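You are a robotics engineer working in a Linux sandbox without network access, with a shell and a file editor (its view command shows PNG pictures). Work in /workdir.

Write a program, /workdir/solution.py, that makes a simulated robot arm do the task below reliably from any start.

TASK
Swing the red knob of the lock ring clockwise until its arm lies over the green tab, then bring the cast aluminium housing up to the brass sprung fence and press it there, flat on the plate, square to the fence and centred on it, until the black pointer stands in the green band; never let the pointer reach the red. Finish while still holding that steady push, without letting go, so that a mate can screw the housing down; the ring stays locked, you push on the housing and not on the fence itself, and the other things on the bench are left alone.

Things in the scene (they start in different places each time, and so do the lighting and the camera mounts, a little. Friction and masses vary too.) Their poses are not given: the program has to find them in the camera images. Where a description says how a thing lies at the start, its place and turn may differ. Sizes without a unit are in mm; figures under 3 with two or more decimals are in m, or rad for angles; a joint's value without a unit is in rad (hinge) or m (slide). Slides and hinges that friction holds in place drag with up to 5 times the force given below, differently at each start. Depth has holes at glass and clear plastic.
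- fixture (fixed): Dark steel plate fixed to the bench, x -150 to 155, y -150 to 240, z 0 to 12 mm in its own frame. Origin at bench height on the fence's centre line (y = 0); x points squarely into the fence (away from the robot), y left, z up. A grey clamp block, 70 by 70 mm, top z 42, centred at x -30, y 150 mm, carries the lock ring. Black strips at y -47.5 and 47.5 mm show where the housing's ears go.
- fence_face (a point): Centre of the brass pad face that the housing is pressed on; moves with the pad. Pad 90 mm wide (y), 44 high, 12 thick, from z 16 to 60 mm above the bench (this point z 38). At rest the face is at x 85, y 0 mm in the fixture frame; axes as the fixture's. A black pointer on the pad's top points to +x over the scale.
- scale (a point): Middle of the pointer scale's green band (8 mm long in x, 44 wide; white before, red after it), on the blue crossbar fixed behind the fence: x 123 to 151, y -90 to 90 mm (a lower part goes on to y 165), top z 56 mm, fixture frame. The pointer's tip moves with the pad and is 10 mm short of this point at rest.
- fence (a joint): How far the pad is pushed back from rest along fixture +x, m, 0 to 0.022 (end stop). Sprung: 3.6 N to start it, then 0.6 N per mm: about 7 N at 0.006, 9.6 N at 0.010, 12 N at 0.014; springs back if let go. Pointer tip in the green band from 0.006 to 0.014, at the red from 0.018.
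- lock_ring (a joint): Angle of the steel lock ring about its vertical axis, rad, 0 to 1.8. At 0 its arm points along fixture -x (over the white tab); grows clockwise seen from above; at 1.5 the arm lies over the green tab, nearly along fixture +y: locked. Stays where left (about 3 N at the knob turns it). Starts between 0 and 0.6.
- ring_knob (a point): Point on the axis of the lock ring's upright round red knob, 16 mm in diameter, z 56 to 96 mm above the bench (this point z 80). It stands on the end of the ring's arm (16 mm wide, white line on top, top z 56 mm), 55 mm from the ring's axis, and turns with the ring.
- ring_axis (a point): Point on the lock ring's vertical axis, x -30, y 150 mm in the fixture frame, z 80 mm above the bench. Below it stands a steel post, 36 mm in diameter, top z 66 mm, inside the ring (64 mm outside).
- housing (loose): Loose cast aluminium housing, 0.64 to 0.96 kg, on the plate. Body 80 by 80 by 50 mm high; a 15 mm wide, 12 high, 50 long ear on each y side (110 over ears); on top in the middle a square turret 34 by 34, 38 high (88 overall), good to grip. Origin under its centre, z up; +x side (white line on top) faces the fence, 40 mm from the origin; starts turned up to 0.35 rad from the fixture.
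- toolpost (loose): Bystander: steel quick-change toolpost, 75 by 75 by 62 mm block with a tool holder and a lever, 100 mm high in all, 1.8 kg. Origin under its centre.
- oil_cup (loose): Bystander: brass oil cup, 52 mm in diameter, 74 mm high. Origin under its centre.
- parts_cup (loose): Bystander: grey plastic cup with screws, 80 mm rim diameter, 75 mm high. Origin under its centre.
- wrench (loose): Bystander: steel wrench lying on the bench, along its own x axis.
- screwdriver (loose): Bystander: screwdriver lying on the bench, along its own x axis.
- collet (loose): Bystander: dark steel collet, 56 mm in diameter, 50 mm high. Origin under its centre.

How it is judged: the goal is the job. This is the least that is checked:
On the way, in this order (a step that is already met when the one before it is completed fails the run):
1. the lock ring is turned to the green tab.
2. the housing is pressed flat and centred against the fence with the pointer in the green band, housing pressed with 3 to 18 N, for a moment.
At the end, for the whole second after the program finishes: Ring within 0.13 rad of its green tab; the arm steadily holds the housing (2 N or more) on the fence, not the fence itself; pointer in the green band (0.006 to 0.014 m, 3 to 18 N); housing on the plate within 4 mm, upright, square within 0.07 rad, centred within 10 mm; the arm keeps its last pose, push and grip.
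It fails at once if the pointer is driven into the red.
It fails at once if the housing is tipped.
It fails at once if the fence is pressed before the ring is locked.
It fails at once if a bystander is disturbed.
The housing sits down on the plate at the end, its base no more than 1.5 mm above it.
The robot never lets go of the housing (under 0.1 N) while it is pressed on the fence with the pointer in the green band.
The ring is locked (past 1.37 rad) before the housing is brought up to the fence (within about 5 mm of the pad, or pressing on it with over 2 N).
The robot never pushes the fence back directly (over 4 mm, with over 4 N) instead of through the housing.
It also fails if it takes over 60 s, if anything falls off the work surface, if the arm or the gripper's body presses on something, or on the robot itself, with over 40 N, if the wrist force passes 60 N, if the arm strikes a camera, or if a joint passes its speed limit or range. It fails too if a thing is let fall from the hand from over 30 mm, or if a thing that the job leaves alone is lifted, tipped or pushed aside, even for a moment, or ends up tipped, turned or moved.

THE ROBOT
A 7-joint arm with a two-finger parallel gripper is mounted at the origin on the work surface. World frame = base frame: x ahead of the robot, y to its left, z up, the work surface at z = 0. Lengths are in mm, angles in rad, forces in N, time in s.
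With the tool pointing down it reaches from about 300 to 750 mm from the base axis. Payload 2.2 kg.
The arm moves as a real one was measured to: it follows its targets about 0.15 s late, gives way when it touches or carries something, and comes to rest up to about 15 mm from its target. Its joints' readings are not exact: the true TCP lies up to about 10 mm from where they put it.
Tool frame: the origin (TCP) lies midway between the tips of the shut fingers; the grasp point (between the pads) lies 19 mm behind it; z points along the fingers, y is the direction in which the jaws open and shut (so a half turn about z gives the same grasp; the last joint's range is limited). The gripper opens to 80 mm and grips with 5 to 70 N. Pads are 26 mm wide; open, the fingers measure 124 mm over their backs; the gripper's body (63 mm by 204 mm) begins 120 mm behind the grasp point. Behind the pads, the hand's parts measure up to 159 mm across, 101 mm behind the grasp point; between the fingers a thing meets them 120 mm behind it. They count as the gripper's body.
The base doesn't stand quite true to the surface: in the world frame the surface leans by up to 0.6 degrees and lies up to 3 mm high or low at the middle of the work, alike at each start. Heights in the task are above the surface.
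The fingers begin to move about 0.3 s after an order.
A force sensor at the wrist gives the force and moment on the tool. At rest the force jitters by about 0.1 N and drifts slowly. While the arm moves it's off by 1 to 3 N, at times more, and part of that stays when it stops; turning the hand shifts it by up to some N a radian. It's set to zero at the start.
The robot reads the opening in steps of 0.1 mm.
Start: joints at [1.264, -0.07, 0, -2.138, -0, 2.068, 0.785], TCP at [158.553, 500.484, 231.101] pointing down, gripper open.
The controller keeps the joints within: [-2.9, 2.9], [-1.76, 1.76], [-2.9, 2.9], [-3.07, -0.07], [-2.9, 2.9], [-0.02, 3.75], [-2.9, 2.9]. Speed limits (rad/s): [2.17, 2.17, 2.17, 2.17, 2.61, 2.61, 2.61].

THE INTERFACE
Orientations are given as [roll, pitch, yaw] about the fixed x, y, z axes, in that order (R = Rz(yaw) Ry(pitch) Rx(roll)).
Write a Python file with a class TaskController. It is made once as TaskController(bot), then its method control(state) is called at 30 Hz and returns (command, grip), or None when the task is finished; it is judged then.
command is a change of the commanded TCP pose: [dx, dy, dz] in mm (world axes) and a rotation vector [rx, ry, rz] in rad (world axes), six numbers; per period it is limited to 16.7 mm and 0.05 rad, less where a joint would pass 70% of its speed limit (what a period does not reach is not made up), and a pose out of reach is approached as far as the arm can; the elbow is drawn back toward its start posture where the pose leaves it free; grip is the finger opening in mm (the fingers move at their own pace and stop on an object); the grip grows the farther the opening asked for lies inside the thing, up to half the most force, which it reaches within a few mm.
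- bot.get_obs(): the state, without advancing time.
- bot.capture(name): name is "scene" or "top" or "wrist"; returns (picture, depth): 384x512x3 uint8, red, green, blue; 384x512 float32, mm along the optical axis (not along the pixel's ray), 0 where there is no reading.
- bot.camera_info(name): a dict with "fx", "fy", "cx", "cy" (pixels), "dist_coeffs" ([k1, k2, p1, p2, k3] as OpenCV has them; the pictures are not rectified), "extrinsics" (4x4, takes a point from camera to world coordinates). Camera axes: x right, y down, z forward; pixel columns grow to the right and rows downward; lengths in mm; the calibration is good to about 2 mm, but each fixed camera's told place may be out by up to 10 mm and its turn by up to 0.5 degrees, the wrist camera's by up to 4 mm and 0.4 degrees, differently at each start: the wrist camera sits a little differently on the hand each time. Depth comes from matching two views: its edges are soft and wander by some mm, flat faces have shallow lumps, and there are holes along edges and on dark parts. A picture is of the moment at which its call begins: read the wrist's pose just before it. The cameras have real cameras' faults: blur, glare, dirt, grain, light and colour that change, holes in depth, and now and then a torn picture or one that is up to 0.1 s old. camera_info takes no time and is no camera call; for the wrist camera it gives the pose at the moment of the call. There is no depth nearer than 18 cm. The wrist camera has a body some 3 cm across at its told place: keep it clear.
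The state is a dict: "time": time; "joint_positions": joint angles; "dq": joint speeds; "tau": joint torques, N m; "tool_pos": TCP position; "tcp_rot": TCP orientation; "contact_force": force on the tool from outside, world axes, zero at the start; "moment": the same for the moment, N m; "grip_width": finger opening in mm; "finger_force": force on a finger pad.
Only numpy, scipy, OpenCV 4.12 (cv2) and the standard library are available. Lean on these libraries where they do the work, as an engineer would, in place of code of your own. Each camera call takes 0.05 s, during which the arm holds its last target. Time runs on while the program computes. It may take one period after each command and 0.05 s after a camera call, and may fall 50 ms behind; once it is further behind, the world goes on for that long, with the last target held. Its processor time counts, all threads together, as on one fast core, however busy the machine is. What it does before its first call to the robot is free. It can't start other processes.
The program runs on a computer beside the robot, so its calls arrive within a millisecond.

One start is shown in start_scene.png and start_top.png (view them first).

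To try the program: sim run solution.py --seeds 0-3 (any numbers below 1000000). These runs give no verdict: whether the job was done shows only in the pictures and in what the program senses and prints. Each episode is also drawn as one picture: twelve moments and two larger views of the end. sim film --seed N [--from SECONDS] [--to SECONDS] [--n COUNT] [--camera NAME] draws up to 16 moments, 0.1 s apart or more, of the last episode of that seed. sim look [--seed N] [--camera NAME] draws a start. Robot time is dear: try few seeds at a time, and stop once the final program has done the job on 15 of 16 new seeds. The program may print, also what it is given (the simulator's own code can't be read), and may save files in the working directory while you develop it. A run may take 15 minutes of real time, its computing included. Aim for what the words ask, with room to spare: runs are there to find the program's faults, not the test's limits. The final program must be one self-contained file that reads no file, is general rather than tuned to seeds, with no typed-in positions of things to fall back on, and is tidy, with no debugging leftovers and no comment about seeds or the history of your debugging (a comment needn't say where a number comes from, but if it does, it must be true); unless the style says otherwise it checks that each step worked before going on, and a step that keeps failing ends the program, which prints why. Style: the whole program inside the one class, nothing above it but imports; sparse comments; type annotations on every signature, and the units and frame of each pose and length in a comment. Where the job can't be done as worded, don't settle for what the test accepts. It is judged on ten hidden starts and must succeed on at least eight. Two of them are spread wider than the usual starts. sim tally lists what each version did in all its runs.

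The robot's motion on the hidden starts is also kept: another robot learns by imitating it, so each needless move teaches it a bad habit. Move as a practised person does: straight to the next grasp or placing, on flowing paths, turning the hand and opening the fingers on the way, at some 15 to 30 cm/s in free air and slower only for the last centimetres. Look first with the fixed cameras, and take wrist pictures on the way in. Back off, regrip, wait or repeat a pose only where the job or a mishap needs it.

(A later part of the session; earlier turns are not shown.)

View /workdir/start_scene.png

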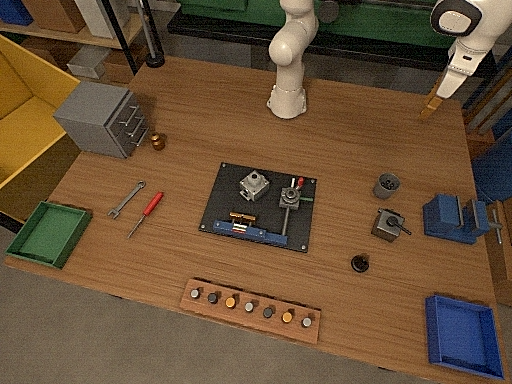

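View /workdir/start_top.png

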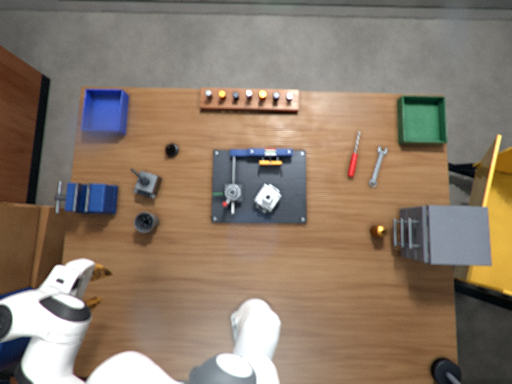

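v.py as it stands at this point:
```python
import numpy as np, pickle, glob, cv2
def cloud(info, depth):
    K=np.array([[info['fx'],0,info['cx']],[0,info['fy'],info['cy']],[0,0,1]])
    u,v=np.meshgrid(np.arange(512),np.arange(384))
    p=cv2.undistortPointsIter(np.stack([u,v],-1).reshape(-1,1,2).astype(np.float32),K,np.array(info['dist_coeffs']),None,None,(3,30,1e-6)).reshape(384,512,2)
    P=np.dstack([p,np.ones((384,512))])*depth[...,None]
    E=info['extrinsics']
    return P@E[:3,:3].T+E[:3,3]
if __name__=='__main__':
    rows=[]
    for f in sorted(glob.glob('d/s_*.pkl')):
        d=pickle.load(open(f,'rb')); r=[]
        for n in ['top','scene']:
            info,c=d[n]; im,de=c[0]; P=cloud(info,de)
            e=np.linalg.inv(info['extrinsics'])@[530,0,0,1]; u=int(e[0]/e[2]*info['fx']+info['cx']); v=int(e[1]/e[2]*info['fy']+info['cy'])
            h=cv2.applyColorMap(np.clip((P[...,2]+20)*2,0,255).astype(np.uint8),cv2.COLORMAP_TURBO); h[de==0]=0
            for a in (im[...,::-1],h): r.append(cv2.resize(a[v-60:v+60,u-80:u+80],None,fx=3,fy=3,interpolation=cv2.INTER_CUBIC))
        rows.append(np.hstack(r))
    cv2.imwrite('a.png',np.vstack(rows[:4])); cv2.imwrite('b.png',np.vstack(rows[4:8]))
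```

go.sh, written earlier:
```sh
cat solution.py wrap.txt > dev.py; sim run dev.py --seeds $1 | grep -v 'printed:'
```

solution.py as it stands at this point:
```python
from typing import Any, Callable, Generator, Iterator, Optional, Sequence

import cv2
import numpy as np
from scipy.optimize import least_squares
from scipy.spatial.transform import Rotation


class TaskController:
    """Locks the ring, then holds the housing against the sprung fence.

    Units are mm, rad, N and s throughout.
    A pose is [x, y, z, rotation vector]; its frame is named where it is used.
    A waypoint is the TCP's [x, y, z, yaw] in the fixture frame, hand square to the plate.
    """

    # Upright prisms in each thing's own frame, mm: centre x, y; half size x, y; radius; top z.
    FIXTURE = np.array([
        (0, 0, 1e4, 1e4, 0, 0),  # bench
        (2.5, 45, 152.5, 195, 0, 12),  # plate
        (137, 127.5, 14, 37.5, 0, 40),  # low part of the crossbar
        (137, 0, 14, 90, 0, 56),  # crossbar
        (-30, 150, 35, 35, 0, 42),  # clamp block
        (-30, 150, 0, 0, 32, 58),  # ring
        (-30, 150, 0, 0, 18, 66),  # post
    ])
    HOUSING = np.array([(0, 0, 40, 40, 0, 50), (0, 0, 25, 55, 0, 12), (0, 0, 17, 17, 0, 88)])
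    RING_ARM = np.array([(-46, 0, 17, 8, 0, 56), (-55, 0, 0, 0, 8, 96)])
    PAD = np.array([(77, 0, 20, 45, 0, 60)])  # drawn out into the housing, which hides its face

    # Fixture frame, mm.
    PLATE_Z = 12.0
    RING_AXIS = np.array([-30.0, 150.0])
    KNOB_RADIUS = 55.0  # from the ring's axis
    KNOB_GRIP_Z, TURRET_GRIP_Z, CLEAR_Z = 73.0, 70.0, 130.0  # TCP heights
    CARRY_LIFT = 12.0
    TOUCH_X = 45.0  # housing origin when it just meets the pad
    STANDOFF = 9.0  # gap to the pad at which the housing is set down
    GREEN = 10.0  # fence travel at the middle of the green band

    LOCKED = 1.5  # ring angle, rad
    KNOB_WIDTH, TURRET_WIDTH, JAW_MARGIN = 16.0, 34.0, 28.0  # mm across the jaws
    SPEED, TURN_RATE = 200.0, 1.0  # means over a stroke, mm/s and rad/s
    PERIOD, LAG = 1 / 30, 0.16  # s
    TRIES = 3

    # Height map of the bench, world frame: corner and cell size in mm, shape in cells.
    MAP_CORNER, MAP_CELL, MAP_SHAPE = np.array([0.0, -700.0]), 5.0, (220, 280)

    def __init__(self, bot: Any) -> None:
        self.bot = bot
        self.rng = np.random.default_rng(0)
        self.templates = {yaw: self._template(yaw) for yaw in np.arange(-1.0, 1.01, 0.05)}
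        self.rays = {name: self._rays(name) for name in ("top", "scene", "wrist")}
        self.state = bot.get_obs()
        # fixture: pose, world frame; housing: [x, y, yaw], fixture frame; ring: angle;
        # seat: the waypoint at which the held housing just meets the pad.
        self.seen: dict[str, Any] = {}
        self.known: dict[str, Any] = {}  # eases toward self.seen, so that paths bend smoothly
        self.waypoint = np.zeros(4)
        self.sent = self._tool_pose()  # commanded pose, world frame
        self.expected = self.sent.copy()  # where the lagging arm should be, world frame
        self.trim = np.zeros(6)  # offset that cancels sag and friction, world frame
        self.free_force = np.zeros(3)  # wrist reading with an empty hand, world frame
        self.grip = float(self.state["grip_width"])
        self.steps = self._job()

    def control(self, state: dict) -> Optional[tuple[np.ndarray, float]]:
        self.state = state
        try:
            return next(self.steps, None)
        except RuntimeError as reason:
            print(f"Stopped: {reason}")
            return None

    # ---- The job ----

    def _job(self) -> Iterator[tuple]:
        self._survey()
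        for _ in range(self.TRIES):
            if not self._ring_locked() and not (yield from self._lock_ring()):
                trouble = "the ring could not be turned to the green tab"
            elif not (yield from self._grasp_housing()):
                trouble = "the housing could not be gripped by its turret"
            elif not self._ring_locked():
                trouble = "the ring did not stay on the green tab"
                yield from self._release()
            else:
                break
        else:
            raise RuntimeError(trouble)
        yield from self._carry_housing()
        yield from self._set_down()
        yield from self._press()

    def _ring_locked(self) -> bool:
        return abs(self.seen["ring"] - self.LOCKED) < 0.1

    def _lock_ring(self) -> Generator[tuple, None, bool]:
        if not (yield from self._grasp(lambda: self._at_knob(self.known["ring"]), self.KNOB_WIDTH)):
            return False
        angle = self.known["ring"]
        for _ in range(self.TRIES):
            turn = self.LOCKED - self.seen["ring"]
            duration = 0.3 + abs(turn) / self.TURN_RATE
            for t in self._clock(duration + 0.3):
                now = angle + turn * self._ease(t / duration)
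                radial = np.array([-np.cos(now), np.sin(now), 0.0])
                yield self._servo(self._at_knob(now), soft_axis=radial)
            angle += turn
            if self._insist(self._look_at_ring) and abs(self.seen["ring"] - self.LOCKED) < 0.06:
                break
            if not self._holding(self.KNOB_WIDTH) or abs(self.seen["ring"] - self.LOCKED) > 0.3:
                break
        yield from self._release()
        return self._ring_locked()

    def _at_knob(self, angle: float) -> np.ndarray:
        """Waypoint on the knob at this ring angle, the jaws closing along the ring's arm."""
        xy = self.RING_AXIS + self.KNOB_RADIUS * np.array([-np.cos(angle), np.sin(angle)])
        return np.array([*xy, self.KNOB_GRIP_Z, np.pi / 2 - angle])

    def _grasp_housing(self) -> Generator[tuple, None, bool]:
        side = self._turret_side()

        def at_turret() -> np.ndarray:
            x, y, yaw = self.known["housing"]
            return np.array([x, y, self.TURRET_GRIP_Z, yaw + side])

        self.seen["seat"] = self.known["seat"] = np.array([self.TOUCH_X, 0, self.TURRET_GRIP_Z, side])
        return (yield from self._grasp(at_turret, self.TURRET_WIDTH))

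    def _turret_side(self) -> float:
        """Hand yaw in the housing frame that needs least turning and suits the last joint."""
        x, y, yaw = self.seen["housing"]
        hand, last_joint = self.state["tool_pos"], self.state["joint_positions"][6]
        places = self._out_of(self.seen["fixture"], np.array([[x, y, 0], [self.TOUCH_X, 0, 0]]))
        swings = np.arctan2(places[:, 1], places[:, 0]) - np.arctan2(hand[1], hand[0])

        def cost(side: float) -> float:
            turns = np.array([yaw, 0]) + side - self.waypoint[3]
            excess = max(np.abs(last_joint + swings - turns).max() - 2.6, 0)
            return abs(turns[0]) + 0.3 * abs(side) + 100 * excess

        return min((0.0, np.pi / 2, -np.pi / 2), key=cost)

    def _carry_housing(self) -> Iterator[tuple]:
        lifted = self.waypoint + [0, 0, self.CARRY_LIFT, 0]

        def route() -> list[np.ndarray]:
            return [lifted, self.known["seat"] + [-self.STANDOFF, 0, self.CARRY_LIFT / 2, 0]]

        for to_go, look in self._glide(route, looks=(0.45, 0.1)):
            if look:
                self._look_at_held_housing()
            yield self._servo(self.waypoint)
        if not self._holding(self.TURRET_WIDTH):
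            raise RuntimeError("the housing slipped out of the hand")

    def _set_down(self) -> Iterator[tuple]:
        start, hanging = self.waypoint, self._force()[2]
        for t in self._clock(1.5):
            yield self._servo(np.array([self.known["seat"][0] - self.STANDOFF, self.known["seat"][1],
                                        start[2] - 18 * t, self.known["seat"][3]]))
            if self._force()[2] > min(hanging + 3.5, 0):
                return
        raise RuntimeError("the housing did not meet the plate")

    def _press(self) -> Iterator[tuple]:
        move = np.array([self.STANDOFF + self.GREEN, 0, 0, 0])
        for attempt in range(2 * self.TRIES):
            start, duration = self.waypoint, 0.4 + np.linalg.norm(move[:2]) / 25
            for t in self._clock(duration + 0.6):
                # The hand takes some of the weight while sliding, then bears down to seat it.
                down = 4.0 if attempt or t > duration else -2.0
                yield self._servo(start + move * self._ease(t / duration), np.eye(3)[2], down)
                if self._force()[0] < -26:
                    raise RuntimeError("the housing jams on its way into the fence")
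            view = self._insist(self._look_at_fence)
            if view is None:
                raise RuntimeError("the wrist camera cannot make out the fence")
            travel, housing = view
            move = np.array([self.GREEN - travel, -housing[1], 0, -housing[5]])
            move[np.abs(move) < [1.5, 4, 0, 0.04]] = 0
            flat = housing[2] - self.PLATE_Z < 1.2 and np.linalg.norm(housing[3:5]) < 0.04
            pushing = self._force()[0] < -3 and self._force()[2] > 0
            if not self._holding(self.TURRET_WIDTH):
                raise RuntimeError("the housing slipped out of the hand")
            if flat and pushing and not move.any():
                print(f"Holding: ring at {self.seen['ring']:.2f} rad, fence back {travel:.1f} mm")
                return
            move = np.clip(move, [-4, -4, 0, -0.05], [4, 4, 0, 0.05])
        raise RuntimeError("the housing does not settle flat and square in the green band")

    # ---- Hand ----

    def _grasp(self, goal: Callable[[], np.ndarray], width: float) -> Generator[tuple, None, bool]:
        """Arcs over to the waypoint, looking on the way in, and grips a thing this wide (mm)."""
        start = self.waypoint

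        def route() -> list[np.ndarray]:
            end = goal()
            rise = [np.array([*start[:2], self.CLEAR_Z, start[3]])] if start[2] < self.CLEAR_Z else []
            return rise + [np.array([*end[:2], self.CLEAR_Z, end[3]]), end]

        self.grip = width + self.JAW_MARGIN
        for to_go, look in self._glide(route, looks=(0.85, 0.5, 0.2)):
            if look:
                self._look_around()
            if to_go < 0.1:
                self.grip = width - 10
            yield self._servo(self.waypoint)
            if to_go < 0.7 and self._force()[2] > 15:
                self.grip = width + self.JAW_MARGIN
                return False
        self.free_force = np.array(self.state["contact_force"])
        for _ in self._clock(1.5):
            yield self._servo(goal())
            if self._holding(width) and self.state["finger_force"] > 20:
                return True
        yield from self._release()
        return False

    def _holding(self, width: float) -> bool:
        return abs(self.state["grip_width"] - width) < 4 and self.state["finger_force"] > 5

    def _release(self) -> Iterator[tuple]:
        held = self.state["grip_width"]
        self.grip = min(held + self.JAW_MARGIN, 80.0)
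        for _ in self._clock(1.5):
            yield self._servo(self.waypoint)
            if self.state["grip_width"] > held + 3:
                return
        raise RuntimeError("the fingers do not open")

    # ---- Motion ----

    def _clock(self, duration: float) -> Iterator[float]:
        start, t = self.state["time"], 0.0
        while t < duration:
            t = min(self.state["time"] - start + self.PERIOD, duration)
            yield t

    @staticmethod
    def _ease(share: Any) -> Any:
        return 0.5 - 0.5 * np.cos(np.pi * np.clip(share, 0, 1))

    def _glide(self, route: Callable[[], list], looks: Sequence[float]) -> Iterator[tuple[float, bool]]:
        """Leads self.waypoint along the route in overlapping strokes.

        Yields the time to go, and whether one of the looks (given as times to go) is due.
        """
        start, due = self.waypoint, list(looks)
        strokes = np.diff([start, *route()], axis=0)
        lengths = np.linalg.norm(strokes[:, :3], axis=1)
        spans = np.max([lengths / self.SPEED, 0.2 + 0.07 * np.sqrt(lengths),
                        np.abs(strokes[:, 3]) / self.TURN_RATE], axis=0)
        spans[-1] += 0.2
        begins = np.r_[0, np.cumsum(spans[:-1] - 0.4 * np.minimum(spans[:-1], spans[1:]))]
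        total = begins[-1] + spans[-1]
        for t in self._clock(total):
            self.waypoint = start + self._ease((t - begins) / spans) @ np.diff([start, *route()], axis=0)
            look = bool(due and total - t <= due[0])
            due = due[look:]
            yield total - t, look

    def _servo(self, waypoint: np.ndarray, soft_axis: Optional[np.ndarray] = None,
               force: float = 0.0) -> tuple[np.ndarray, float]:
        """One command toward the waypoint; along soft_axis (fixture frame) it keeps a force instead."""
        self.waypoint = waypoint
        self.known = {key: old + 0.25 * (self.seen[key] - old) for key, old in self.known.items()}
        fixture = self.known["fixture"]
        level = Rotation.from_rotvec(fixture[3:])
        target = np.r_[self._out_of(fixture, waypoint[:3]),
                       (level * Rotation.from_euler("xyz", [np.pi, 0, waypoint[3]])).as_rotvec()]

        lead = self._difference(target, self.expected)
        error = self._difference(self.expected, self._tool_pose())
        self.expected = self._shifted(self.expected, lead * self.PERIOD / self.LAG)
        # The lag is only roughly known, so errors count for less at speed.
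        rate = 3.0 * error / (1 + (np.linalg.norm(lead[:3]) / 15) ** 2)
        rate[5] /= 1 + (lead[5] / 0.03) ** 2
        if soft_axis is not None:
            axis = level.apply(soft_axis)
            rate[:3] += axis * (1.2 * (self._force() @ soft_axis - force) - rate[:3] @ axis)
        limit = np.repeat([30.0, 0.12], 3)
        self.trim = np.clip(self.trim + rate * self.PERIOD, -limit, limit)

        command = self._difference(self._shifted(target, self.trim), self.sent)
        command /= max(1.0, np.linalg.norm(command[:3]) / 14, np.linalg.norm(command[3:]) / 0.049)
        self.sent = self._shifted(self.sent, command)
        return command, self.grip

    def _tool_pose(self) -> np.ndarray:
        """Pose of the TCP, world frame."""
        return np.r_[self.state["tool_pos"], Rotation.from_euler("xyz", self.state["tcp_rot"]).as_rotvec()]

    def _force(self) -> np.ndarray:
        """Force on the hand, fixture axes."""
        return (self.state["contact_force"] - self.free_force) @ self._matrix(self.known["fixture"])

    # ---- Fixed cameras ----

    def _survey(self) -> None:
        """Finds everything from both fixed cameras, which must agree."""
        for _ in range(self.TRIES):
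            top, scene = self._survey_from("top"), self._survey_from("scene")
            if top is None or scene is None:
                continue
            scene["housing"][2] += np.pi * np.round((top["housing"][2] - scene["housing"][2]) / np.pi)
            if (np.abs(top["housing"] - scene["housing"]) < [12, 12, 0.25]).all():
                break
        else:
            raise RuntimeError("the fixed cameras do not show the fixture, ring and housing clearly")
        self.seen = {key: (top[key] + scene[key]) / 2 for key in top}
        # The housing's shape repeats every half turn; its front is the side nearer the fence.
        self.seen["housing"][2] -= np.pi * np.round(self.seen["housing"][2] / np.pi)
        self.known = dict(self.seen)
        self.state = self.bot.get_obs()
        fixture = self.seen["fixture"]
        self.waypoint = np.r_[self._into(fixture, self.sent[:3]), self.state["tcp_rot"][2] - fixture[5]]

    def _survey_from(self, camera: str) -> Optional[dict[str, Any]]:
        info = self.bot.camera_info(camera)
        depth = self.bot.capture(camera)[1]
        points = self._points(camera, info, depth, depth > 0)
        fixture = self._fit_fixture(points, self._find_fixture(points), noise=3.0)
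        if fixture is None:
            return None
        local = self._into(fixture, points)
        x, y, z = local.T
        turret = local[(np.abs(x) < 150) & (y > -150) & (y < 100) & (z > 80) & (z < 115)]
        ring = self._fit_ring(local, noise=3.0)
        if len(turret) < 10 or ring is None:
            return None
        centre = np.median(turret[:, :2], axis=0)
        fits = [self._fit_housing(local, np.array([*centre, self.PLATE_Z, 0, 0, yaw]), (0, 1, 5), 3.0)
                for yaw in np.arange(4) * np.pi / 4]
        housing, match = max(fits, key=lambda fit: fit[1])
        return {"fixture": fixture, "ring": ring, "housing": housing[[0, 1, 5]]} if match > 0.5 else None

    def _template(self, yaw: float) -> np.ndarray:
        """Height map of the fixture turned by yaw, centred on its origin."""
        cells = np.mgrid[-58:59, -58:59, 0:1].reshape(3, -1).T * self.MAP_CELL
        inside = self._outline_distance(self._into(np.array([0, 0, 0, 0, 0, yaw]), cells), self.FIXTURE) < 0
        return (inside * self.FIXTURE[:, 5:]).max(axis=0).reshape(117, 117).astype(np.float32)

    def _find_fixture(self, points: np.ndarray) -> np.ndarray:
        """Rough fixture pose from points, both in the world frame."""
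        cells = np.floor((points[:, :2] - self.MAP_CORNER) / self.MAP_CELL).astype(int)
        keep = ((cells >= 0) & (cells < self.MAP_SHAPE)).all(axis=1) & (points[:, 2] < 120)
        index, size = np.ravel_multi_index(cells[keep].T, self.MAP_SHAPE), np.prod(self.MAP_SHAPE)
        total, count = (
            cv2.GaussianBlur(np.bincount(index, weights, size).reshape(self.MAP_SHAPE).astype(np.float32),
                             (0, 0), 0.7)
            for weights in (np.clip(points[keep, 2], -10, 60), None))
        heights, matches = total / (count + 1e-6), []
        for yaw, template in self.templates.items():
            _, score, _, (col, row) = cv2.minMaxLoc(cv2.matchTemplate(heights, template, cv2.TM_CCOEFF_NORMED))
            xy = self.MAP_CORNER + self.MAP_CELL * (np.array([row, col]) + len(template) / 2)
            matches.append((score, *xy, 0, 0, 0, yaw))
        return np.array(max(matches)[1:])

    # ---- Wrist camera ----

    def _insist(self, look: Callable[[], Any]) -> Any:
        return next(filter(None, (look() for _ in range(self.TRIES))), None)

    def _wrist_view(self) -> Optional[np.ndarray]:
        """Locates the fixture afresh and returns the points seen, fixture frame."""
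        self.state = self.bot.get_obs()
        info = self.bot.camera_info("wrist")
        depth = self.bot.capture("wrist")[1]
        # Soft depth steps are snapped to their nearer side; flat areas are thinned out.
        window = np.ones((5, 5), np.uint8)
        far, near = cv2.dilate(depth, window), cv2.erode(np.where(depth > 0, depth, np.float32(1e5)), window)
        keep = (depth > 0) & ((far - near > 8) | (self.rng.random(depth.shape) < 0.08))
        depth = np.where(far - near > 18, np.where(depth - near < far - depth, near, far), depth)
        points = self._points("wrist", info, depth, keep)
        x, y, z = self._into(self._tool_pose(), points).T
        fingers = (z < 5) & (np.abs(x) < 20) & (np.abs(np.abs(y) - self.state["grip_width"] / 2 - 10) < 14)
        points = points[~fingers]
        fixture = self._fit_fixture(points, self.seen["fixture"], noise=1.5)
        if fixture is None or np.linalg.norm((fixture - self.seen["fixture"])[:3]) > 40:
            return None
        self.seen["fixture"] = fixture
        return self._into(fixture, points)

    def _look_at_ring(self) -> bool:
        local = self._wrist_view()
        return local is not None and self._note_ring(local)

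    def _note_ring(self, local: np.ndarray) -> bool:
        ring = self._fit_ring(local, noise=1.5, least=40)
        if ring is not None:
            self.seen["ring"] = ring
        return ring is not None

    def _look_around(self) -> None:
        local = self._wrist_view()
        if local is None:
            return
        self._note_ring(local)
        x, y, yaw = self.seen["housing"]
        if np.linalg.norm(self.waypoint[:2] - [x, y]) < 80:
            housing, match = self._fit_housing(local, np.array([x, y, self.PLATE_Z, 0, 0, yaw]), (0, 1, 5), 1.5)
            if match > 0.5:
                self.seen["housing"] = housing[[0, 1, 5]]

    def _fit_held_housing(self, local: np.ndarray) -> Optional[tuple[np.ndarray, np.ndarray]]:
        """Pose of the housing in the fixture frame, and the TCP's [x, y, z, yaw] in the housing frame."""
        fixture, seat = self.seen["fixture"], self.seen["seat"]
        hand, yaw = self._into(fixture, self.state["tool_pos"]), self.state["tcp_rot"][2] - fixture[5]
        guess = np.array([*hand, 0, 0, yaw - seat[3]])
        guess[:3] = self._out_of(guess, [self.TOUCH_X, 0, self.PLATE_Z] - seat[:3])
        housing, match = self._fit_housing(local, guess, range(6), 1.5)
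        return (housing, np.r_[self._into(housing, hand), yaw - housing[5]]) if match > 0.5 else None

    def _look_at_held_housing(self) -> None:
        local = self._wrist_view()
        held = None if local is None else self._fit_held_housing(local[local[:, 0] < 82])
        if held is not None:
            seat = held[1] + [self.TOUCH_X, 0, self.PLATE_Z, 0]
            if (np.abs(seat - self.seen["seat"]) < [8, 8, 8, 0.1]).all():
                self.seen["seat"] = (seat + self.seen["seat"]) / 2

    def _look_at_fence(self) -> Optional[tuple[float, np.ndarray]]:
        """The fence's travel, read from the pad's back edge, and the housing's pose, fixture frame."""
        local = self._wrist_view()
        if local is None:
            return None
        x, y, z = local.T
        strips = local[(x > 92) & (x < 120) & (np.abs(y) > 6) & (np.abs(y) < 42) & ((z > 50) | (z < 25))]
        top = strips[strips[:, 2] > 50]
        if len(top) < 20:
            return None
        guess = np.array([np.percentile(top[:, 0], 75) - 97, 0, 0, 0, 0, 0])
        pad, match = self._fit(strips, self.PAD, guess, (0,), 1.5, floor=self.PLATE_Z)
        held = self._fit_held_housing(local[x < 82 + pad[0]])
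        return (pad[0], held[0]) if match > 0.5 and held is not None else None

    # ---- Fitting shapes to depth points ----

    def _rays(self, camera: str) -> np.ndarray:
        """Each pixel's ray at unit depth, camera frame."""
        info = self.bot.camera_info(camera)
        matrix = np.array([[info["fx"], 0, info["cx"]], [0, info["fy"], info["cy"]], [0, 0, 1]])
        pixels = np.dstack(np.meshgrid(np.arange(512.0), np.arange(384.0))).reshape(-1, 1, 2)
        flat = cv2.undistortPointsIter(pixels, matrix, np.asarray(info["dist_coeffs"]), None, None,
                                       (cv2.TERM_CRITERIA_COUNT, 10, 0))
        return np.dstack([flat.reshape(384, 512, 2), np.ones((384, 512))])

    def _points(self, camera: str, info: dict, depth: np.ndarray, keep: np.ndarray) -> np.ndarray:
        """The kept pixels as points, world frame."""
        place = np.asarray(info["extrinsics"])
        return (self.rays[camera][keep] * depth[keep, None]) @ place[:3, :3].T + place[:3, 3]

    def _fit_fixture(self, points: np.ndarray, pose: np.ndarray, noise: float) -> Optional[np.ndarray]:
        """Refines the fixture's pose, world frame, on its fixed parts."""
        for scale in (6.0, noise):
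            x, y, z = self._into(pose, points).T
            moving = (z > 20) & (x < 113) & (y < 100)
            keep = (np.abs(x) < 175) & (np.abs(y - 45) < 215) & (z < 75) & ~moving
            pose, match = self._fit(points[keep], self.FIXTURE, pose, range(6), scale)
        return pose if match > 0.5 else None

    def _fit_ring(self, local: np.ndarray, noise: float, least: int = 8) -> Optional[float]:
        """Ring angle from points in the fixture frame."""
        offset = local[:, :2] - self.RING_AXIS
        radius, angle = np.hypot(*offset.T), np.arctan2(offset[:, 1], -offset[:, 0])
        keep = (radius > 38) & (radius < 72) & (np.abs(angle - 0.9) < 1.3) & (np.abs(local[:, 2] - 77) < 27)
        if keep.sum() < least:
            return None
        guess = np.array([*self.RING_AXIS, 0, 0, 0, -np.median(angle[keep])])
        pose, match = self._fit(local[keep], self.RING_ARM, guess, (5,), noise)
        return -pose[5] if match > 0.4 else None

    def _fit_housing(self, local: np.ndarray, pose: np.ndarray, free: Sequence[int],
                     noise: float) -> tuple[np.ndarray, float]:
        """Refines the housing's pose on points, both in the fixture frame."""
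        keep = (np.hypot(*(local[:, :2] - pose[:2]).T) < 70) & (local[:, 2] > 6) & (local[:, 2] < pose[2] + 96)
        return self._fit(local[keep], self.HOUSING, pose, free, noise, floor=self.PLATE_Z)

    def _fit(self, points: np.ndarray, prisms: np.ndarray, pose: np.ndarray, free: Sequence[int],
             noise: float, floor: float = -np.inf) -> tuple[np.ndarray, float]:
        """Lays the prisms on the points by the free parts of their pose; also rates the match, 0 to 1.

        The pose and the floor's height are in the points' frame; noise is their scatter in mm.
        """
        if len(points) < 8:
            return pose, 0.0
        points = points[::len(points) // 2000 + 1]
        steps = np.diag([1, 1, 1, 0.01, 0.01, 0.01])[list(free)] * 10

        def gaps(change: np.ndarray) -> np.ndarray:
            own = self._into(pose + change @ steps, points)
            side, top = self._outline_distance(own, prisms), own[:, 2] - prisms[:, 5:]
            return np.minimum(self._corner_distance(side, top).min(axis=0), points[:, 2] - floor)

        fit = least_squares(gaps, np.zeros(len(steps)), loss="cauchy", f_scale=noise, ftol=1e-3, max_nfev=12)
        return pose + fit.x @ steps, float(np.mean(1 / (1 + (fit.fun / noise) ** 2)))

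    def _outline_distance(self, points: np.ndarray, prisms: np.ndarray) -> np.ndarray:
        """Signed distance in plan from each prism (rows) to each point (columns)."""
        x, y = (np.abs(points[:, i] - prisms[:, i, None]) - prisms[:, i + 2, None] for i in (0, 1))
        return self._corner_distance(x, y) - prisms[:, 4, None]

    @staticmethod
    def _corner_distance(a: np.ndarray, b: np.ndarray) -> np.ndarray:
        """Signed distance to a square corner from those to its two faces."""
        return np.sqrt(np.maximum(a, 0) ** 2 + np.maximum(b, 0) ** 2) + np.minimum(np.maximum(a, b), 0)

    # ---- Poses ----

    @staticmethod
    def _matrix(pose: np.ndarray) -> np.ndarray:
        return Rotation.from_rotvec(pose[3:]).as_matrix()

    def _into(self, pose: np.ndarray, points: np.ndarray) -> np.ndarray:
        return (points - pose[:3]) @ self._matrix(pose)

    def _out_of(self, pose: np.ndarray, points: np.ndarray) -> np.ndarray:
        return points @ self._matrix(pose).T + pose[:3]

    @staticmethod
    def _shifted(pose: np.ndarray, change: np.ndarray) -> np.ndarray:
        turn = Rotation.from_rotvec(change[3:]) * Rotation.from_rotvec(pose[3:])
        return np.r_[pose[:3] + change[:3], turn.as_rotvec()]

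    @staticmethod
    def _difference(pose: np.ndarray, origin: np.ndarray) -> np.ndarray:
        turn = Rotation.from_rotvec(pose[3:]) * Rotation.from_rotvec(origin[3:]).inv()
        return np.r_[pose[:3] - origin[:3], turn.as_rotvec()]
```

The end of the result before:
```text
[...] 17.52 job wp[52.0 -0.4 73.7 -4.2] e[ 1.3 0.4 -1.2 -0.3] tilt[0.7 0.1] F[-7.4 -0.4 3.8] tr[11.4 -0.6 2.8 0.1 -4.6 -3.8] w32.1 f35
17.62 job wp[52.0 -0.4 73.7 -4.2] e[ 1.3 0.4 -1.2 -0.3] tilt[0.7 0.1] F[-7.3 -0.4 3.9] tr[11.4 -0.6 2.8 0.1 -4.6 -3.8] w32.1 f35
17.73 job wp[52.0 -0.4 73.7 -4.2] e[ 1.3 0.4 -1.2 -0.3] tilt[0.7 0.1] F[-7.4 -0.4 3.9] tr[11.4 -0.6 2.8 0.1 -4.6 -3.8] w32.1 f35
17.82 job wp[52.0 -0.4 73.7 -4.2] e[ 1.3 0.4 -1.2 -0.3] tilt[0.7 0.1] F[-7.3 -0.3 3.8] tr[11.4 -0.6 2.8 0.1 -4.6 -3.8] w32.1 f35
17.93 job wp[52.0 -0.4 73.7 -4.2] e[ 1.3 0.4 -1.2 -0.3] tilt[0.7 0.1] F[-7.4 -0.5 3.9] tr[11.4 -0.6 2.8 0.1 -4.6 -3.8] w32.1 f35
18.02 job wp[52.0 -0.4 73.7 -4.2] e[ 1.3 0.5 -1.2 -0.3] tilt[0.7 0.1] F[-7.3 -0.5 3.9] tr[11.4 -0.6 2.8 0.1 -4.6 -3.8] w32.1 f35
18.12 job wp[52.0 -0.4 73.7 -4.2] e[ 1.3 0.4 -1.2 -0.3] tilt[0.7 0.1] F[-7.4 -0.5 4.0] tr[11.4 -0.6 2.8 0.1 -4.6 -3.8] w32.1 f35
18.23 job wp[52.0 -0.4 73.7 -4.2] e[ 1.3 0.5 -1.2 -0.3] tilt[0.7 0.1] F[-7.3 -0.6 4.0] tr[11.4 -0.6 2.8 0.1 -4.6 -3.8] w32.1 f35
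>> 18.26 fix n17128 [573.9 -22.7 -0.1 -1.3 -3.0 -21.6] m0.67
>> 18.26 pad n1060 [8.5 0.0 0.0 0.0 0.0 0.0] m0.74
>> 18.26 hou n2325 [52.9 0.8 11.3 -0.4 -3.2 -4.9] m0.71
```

```bash
cd /workdir; cat > shots.py <<'E'
from v import *
import sys
log,fits,sh=pickle.load(open('d/%s.pkl'%sys.argv[1],'rb')); a=[];b=[]
for k in map(int,sys.argv[2:]):
    n,info,im,de,o,_=sh[k]; P=cloud(info,de);h=cv2.applyColorMap(np.clip((P[...,2]+15)*2,0,255).astype(np.uint8),cv2.COLORMAP_TURBO); h[de==0]=0
    a.append(im[...,::-1]);b.append(h)
cv2.imwrite('a.png',np.vstack([np.hstack(a),np.hstack(b)]))
E
python3 shots.py r_578_-17 5 10 11 13
python3 - <<'E'
from v import *
for f in sorted(glob.glob('/workdir/d/s_*'))[8:]:
    d=pickle.load(open(f,'rb'))
    for n in ['top','scene','wrist']:
        D=np.array([c[1] for c in d[n][1]]); I=np.array([cv2.blur(c[0],(3,3)) for c in d[n][1]]).astype(float).mean(-1)
        a=((abs(D-np.median(D,0))>30)&(D>0)).mean((1,2))*100; b=(abs(I-np.median(I,0))>30).mean((1,2))*100
        if a.max()>1.5*np.median(a)+.05 or b.max()>.3: print(n,a.round(2),b.round(2))
E
```

View /workdir/a.png

```text
top [0.81 0.71 0.71 0.71 0.82 0.7 ] [ 0.14 35.29 11.65  6.43 34.24  0.56]
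top [0.81 0.79 0.76 0.83 0.79 0.78] [ 0.   23.38  0.06  0.17 25.53  0.  ]
scene [1.33 1.37 1.44 1.38 1.38 1.37] [0.   7.68 0.02 0.03 6.04 0.  ]
wrist [0.49 0.43 0.46 0.46 0.5  0.49] [0.000e+00 1.387e+01 1.000e-02 0.000e+00 2.450e+01 0.000e+00]
wrist [0.49 0.41 0.44 0.37 0.42 0.44] [0.000e+00 3.245e+01 0.000e+00 6.000e-02 2.210e+01 1.000e-02]
wrist [0.48 0.42 0.43 0.5  0.5  0.5 ] [0.000e+00 1.180e+01 2.000e-02 0.000e+00 2.799e+01 0.000e+00]
top [0.82 0.81 0.78 0.77 0.85 0.81] [ 1.39 58.21 19.37 13.2  52.89  4.57]
top [0.65 0.8  0.76 0.76 0.71 0.78] [ 0.   37.11  1.74  0.7  30.95  0.27]
scene [1.19 1.32 1.39 1.23 1.45 1.25] [ 0.    8.96  0.    0.   14.24  0.  ]
```

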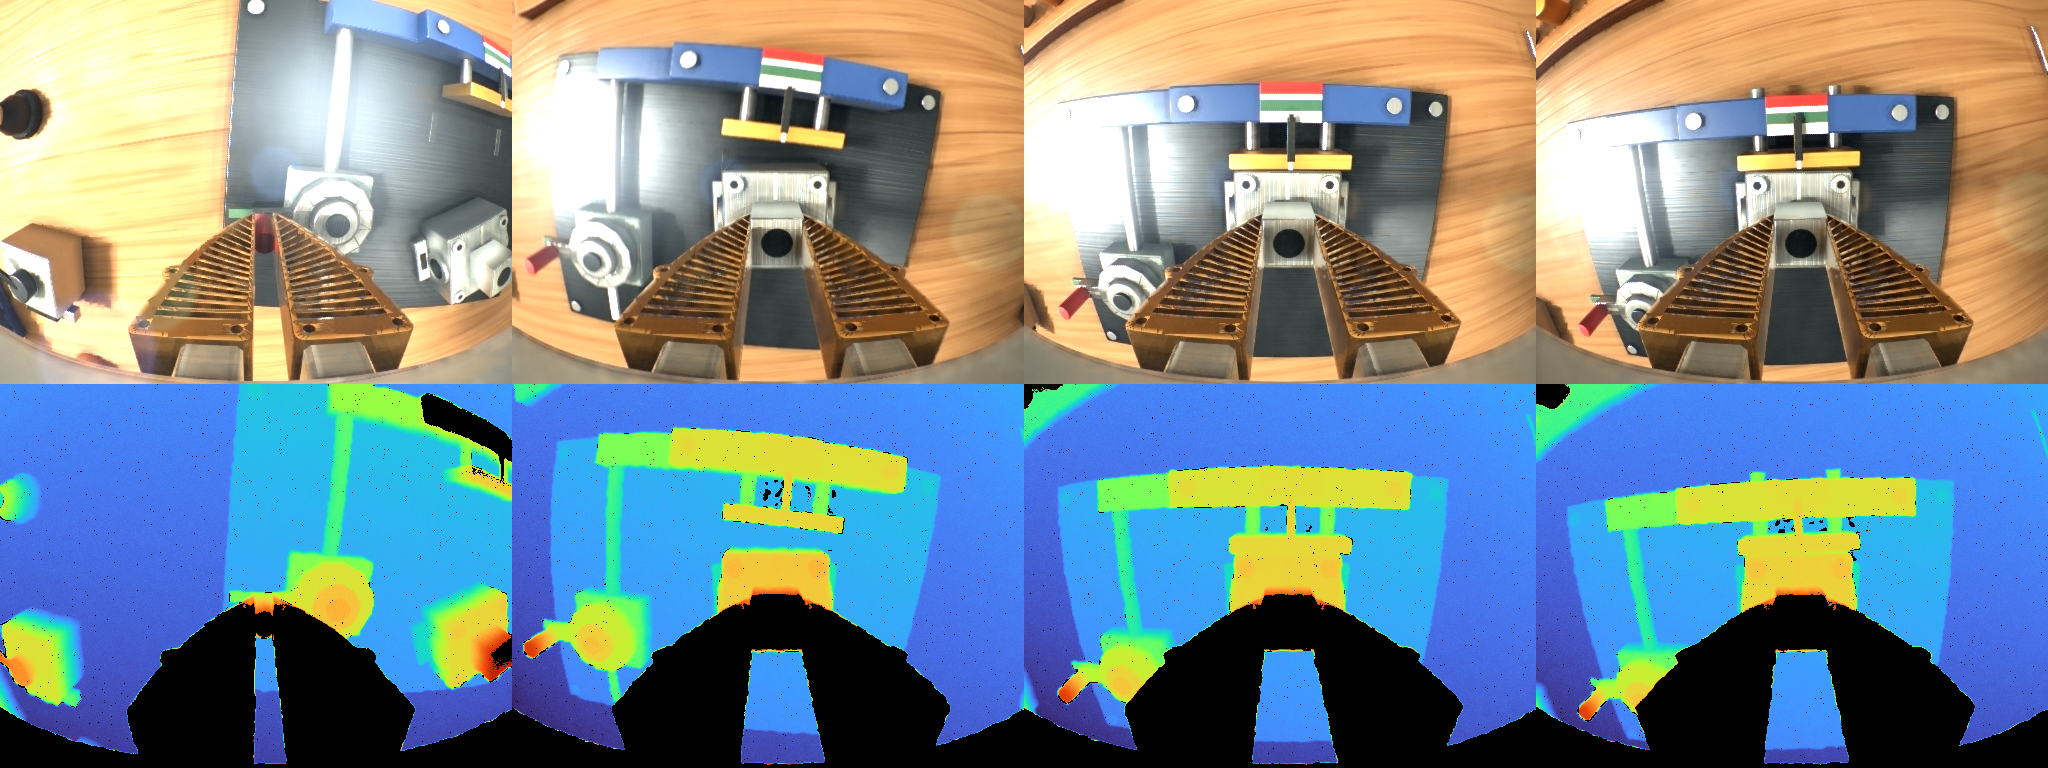

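```bash
cd /workdir; cat > ed.py <<'E'
import re
class Ed:
    def __init__(s): s.t=open('solution.py').read()
    def rep(s,a,b):
        assert s.t.count(a)==1,(s.t.count(a),a); s.t=s.t.replace(a,b)
    def span(s,a,b,new):
        i=s.t.index(a); j=s.t.index(b,i); s.t=s.t[:i]+new+s.t[j:]
    def save(s): open('solution.py','w').write(s.t)
E
python3 - <<'E'
from ed import Ed
e=Ed()
e.rep('''    PERIOD, LAG = 1 / 30, 0.16  # s
''','''    PERIOD = 1 / 30
    LAG = np.array([0.16] * 5 + [0.24])  # s by which each part of the pose trails its command
    GIVE, LEAN = np.array([2.1, 1.8, 0.8]), 0.006  # how far the TCP yields: mm/N in x, y, z; rad/N
    DOWN_FORCE = 4.0
''')
e.rep('''        self.waypoint = np.zeros(4)
''','''        self.doubt = 100.0  # variance of the fixture's place, mm^2
        self.waypoint = np.zeros(4)
        self.speed = 0.0  # of the TCP, mm/s
''')
e.rep('''        self.trim = np.zeros(6)  # offset that cancels sag and friction, world frame
''','''        self.trim = np.zeros(6)  # pose offset that cancels joint friction, world frame
        self.load = np.zeros(3)  # force that the hand is braced against, fixture frame
''')
e.span('''        angle = self.known["ring"]
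''','    def _at_knob','''        angle = self.known["ring"]
        for _ in range(self.TRIES):
            turn = self.LOCKED - self.seen["ring"]
            yield from self._swing(angle, turn)
            angle += turn
            if not self._insist(self._look_at_ring) or not self._holding(self.KNOB_WIDTH):
                break
            if not 0.06 < abs(self.seen["ring"] - self.LOCKED) < 0.3:
                break
        yield from self._release()
        return self._ring_locked()

    def _swing(self, angle: float, turn: float) -> Iterator[tuple]:
        duration = 0.3 + abs(turn) / self.TURN_RATE
        for t in self._clock(duration + 1.2):
            x, y = self._hand()[:2] - self.RING_AXIS
            reached = np.arctan2(y, -x)
            if t > duration + 0.2 and abs(angle + turn - reached) < 0.025:
                return
            outward, onward = np.array([[x, y, 0], [y, -x, 0]]) / np.hypot(x, y)
            drag = 0.8 * np.clip(self._force() @ onward, -20, 20) * onward
            yield self._servo(self._at_knob(angle + turn * self._ease(t / duration)), drag,
                              soft=(outward, np.eye(3)[2]))

''')
e.span('        for to_go, look in self._glide(route, looks=(0.45','    # ---- Hand','''        for _, look in self._glide(route, looks=(0.1,)):
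            if look:
                self._look_at_held_housing()
            yield self._servo(self.waypoint, (0, 0, -self.WEIGHT))
        if not self._holding(self.TURRET_WIDTH):
            raise RuntimeError("the housing slipped out of the hand")

    def _set_down(self) -> Iterator[tuple]:
        height, hanging = self.waypoint[2], self._force()[2]
        for t in self._clock(1.5):
            x, y, _, yaw = self.known["seat"]
            yield self._servo(np.array([x - self.STANDOFF, y, height - 18 * t, yaw]), (0, 0, -self.WEIGHT))
            if self._force()[2] > min(hanging + 4, 0):
                self._insist(self._look_at_held_housing)
                return
        raise RuntimeError("the housing did not meet the plate")

    def _press(self) -> Iterator[tuple]:
        yield from self._push(self.waypoint[0] - self.known["seat"][0], duration=1.2)
        for _ in range(2 * self.TRIES):
            view = self._insist(self._look_at_fence)
            if view is None:
                raise RuntimeError("the wrist camera cannot make out the fence")
            if not self._holding(self.TURRET_WIDTH):
                raise RuntimeError("the housing slipped out of the hand")
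            travel, housing = view
            faults = np.array([travel - self.GREEN, housing[1], housing[2] - self.PLATE_Z, housing[5]])
            force = self._force()
            if (np.abs(faults) < [1.8, 4, 1.3, 0.03]).all() and force[0] < -4 and force[2] > 0:
                print(f"Holding: ring at {self.seen['ring']:.2f} rad, fence back {travel:.1f} mm")
                return
            yield from self._push(self.GREEN, duration=0.3)
        raise RuntimeError("the housing does not settle flat and square in the green band")

    def _push(self, start: float, duration: float) -> Iterator[tuple]:
        """Slides the housing from this fence travel (mm, negative for a gap) to the green band."""
        height = self.waypoint[2]
        for t in self._clock(duration + 1.5):
            travel = start + (self.GREEN - start) * self._ease(t / duration)
            x, y, _, yaw = self.known["seat"]
            if t > duration + 0.3 and abs(x + travel - self._hand()[0]) < 0.8:
                return
            if self._force()[0] < -22:
                raise RuntimeError("the housing jams on its way into the fence")
            resistance = np.interp(travel, [-2, 0, self.GREEN], [0, 3.6, 9.6]) + self.SLIDING_FRICTION
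            yield self._servo(np.array([x + travel, y, height, yaw]), (-resistance, 0, self.DOWN_FORCE),
                              soft=np.eye(3)[2:])

''')
e.rep("    DOWN_FORCE = 4.0\n","    WEIGHT, SLIDING_FRICTION = 8.0, 1.5  # of the housing, nominal, N\n    DOWN_FORCE = 4.0  # keeps it flat on the plate, N\n")
e.rep("if to_go < 0.1:","if to_go < 0.15:")
e.rep('- width) < 4 and','- width) < 6 and')
e.rep('''            yield self._servo(self.waypoint)
            if self.state["grip_width"] > held + 3:''','''            yield self._servo(self.waypoint, soft=np.eye(3))  # unloads, so the arm does not spring
            if self.state["grip_width"] > held + 3:''')
e.span('    def _servo','        self.waypoint = waypoint','''    def _servo(self, waypoint: np.ndarray, load: Sequence[float] = (0, 0, 0),
               soft: Sequence[np.ndarray] = ()) -> tuple[np.ndarray, float]:
        """One command toward the waypoint, braced against the load expected on the hand.

        Along the soft axes it keeps that load instead of the place; both are in the fixture frame.
        """
''')
e.span('        self.expected = self._shifted','        command /=','''        self.expected = self._shifted(self.expected, lead * self.PERIOD / self.LAG)
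        self.speed = np.linalg.norm((lead / self.LAG)[:3])
        # The lag is only roughly known, so errors count for less at speed and the trim fades.
        calm = 1 / (1 + (self.speed / 80) ** 2)
        error *= calm
        error[5] /= 1 + (lead[5] / 0.03) ** 2
        for axis in soft:
            direction = level.apply(axis)
            error[:3] += direction * (0.4 * (self._force() - load) @ axis - error[:3] @ direction)
        limit = np.repeat([25.0, 0.1], 3)
        self.trim = np.clip(self.trim + (3.5 * error - 2 * (1 - calm) * self.trim) * self.PERIOD, -limit, limit)
        self.load += 0.3 * (load - self.load)
        brace = level.apply([-self.GIVE * self.load, self.LEAN * np.cross([0, 0, 1], self.load)]).ravel()

        command = self._difference(self._shifted(target, self.trim + brace + 0.4 * error), self.sent)
''')
e.rep('''    def _force(self)''','''    def _hand(self) -> np.ndarray:
        """Place of the TCP, fixture frame."""
        return self._into(self.known["fixture"], self.state["tool_pos"])

    def _force(self)''')
e.rep('''    def _wrist_view(self) -> Optional[np.ndarray]:
        """Locates the fixture afresh and returns the points seen, fixture frame."""''','''    def _wrist_view(self) -> Optional[tuple[np.ndarray, np.ndarray]]:
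        """Locates the fixture afresh; returns the points seen and the TCP's waypoint, fixture frame."""''')
e.span('        self.seen["fixture"] = fixture\n','    def _note_ring','''        # A picture may be stale, so it is trusted less the faster the hand moves.
        gain = self.doubt / (self.doubt + 0.5 + (0.04 * self.speed) ** 2)
        self.doubt = (1 - gain) * self.doubt + 4
        self.seen["fixture"] = self.seen["fixture"] + gain * (fixture - self.seen["fixture"])
        return self._into(fixture, points), self._tool_waypoint(fixture)

    def _look_at_ring(self) -> bool:
        view = self._wrist_view()
        return view is not None and self._note_ring(view[0])

''')
e.rep('''    def _hand(self) -> np.ndarray:
        """Place of the TCP, fixture frame."""
        return self._into(self.known["fixture"], self.state["tool_pos"])
''','''    def _tool_waypoint(self, fixture: np.ndarray) -> np.ndarray:
        """The waypoint the TCP is at, given the fixture's pose in the world frame."""
        return np.r_[self._into(fixture, self.state["tool_pos"]), self.state["tcp_rot"][2] - fixture[5]]
''')
e.t=e.t.replace('self._hand()','self._tool_waypoint(self.known["fixture"])')
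e.span('        fixture = self.seen["fixture"]\n        self.waypoint = np.r_','\n    def _survey_from','        self.waypoint = self._tool_waypoint(self.seen["fixture"])\n')
e.span('    def _look_around','    # ---- Fitting','''    def _look_around(self) -> None:
        view = self._wrist_view()
        if view is None:
            return
        local, hand = view
        self._note_ring(local)
        x, y, yaw = self.seen["housing"]
        if np.linalg.norm(hand[:2] - [x, y]) < 100:
            housing, match = self._fit_housing(local, np.array([x, y, self.PLATE_Z, 0, 0, yaw]), (0, 1, 5), 1.5)
            if match > 0.5:
                self.seen["housing"] = housing[[0, 1, 5]]

    def _look_at_held_housing(self) -> bool:
        view = self._wrist_view()
        return view is not None and self._note_held_housing(*view, travel=0.0) is not None

    def _note_held_housing(self, local: np.ndarray, hand: np.ndarray, travel: float) -> Optional[np.ndarray]:
        """Updates the seat from how the housing sits in the jaws; returns its pose, fixture frame."""
        seat, origin = self.seen["seat"], np.array([self.TOUCH_X, 0, self.PLATE_Z])
        guess = np.array([*hand[:3], 0, 0, hand[3] - seat[3]])  # the jaws keep it square to the hand
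        guess[:3] = self._out_of(guess, origin - seat[:3])
        pressed = travel > 3
        if pressed:
            guess[0] = self.TOUCH_X + travel
        housing, match = self._fit_housing(local[local[:, 0] < 82 + travel], guess,
                                           (1, 2) if pressed else (0, 1, 2), 1.5)
        change = origin + self._into(housing, hand[:3]) - seat[:3]
        if match < 0.5 or np.abs(change).max() > 10:
            return None
        self.seen["seat"] = seat + [*change, 0]
        return housing

    def _look_at_fence(self) -> Optional[tuple[float, np.ndarray]]:
        """The fence's travel, read from the pad's back edge, and the housing's pose, fixture frame."""
        view = self._wrist_view()
        if view is None:
            return None
        x, y, z = view[0].T
        strips = view[0][(x > 92) & (x < 120) & (np.abs(y) > 6) & (np.abs(y) < 42) & ((z > 50) | (z < 25))]
        top = strips[strips[:, 2] > 50]
        if len(top) < 20:
            return None
        guess = np.array([np.percentile(top[:, 0], 75) - 97, 0, 0, 0, 0, 0])
        pad, match = self._fit(strips, self.PAD, guess, (0,), 1.5, floor=self.PLATE_Z)
        housing = self._note_held_housing(*view, travel=pad[0]) if match > 0.5 else None
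        return None if housing is None else (pad[0], housing)

''')
e.save()
E
sh go.sh 0-3
```

```text
seed 0: ran (16.17 s, 0.32 s of it while the program computed)
  peaks (forces smoothed over 0.04 s; joint_speed as a share of its limit): {'wrist_N': 15.93, 'joint_speed': 0.51}
    Holding: ring at 1.47 rad, fence back 10.3 mm
    r_566_-51 T 13.7 after: ('10.1', array([55.14,  0.03, 12.07,  0.  ,  0.  ,  0.04])) F [-9.89  1.92  3.85] seat [46.59  1.41 70.    1.57] h0 [-43.7   15.52  -1.18]
seed 1: ran (27.69 s, 0.29 s of it while the program computed)
  peaks (forces smoothed over 0.04 s; joint_speed as a share of its limit): {'wrist_N': 14.51, 'joint_speed': 0.65}
    Holding: ring at 1.42 rad, fence back 11.1 mm
    r_572_11 T 25.2 after: ('10.7', array([55.69, -0.72, 11.83,  0.  ,  0.  , -0.09])) F [-9.77  1.52  4.65] seat [47.43 -4.02 70.66  0.  ] h0 [-77.62  33.15   1.  ]
seed 2: ran (16.77 s, 0.33 s of it while the program computed)
  peaks (forces smoothed over 0.04 s; joint_speed as a share of its limit): {'wrist_N': 14.43, 'joint_speed': 0.49}
    Holding: ring at 1.53 rad, fence back 11.4 mm
    r_578_-17 T 14.3 after: ('11.3', array([56.31,  0.73, 11.98,  0.  ,  0.  ,  0.19])) F [-8.92  3.9   5.08] seat [46.4  -0.91 71.24  0.  ] h0 [-60.44 -10.13   0.44]
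seed 3: ran (27.0 s, 0.28 s of it while the program computed)
  peaks (forces smoothed over 0.04 s; joint_speed as a share of its limit): {'wrist_N': 14.81, 'joint_speed': 0.47}
    Holding: ring at 1.53 rad, fence back 11.7 mm
    r_532_-87 T 24.5 after: ('11.3', array([56.28, -2.01, 12.03,  0.  ,  0.  ,  0.14])) F [-7.98 -0.51  4.74] seat [45.53 -1.32 71.09  0.  ] h0 [-25.83 -22.44   0.15]
seed 0 drawn, picture: /workdir/pics/film_45_0.png
seed 1 drawn, picture: /workdir/pics/film_45_1.png
seed 2 drawn, picture: /workdir/pics/film_45_2.png
seed 3 drawn, picture: /workdir/pics/film_45_3.png
4 run
```

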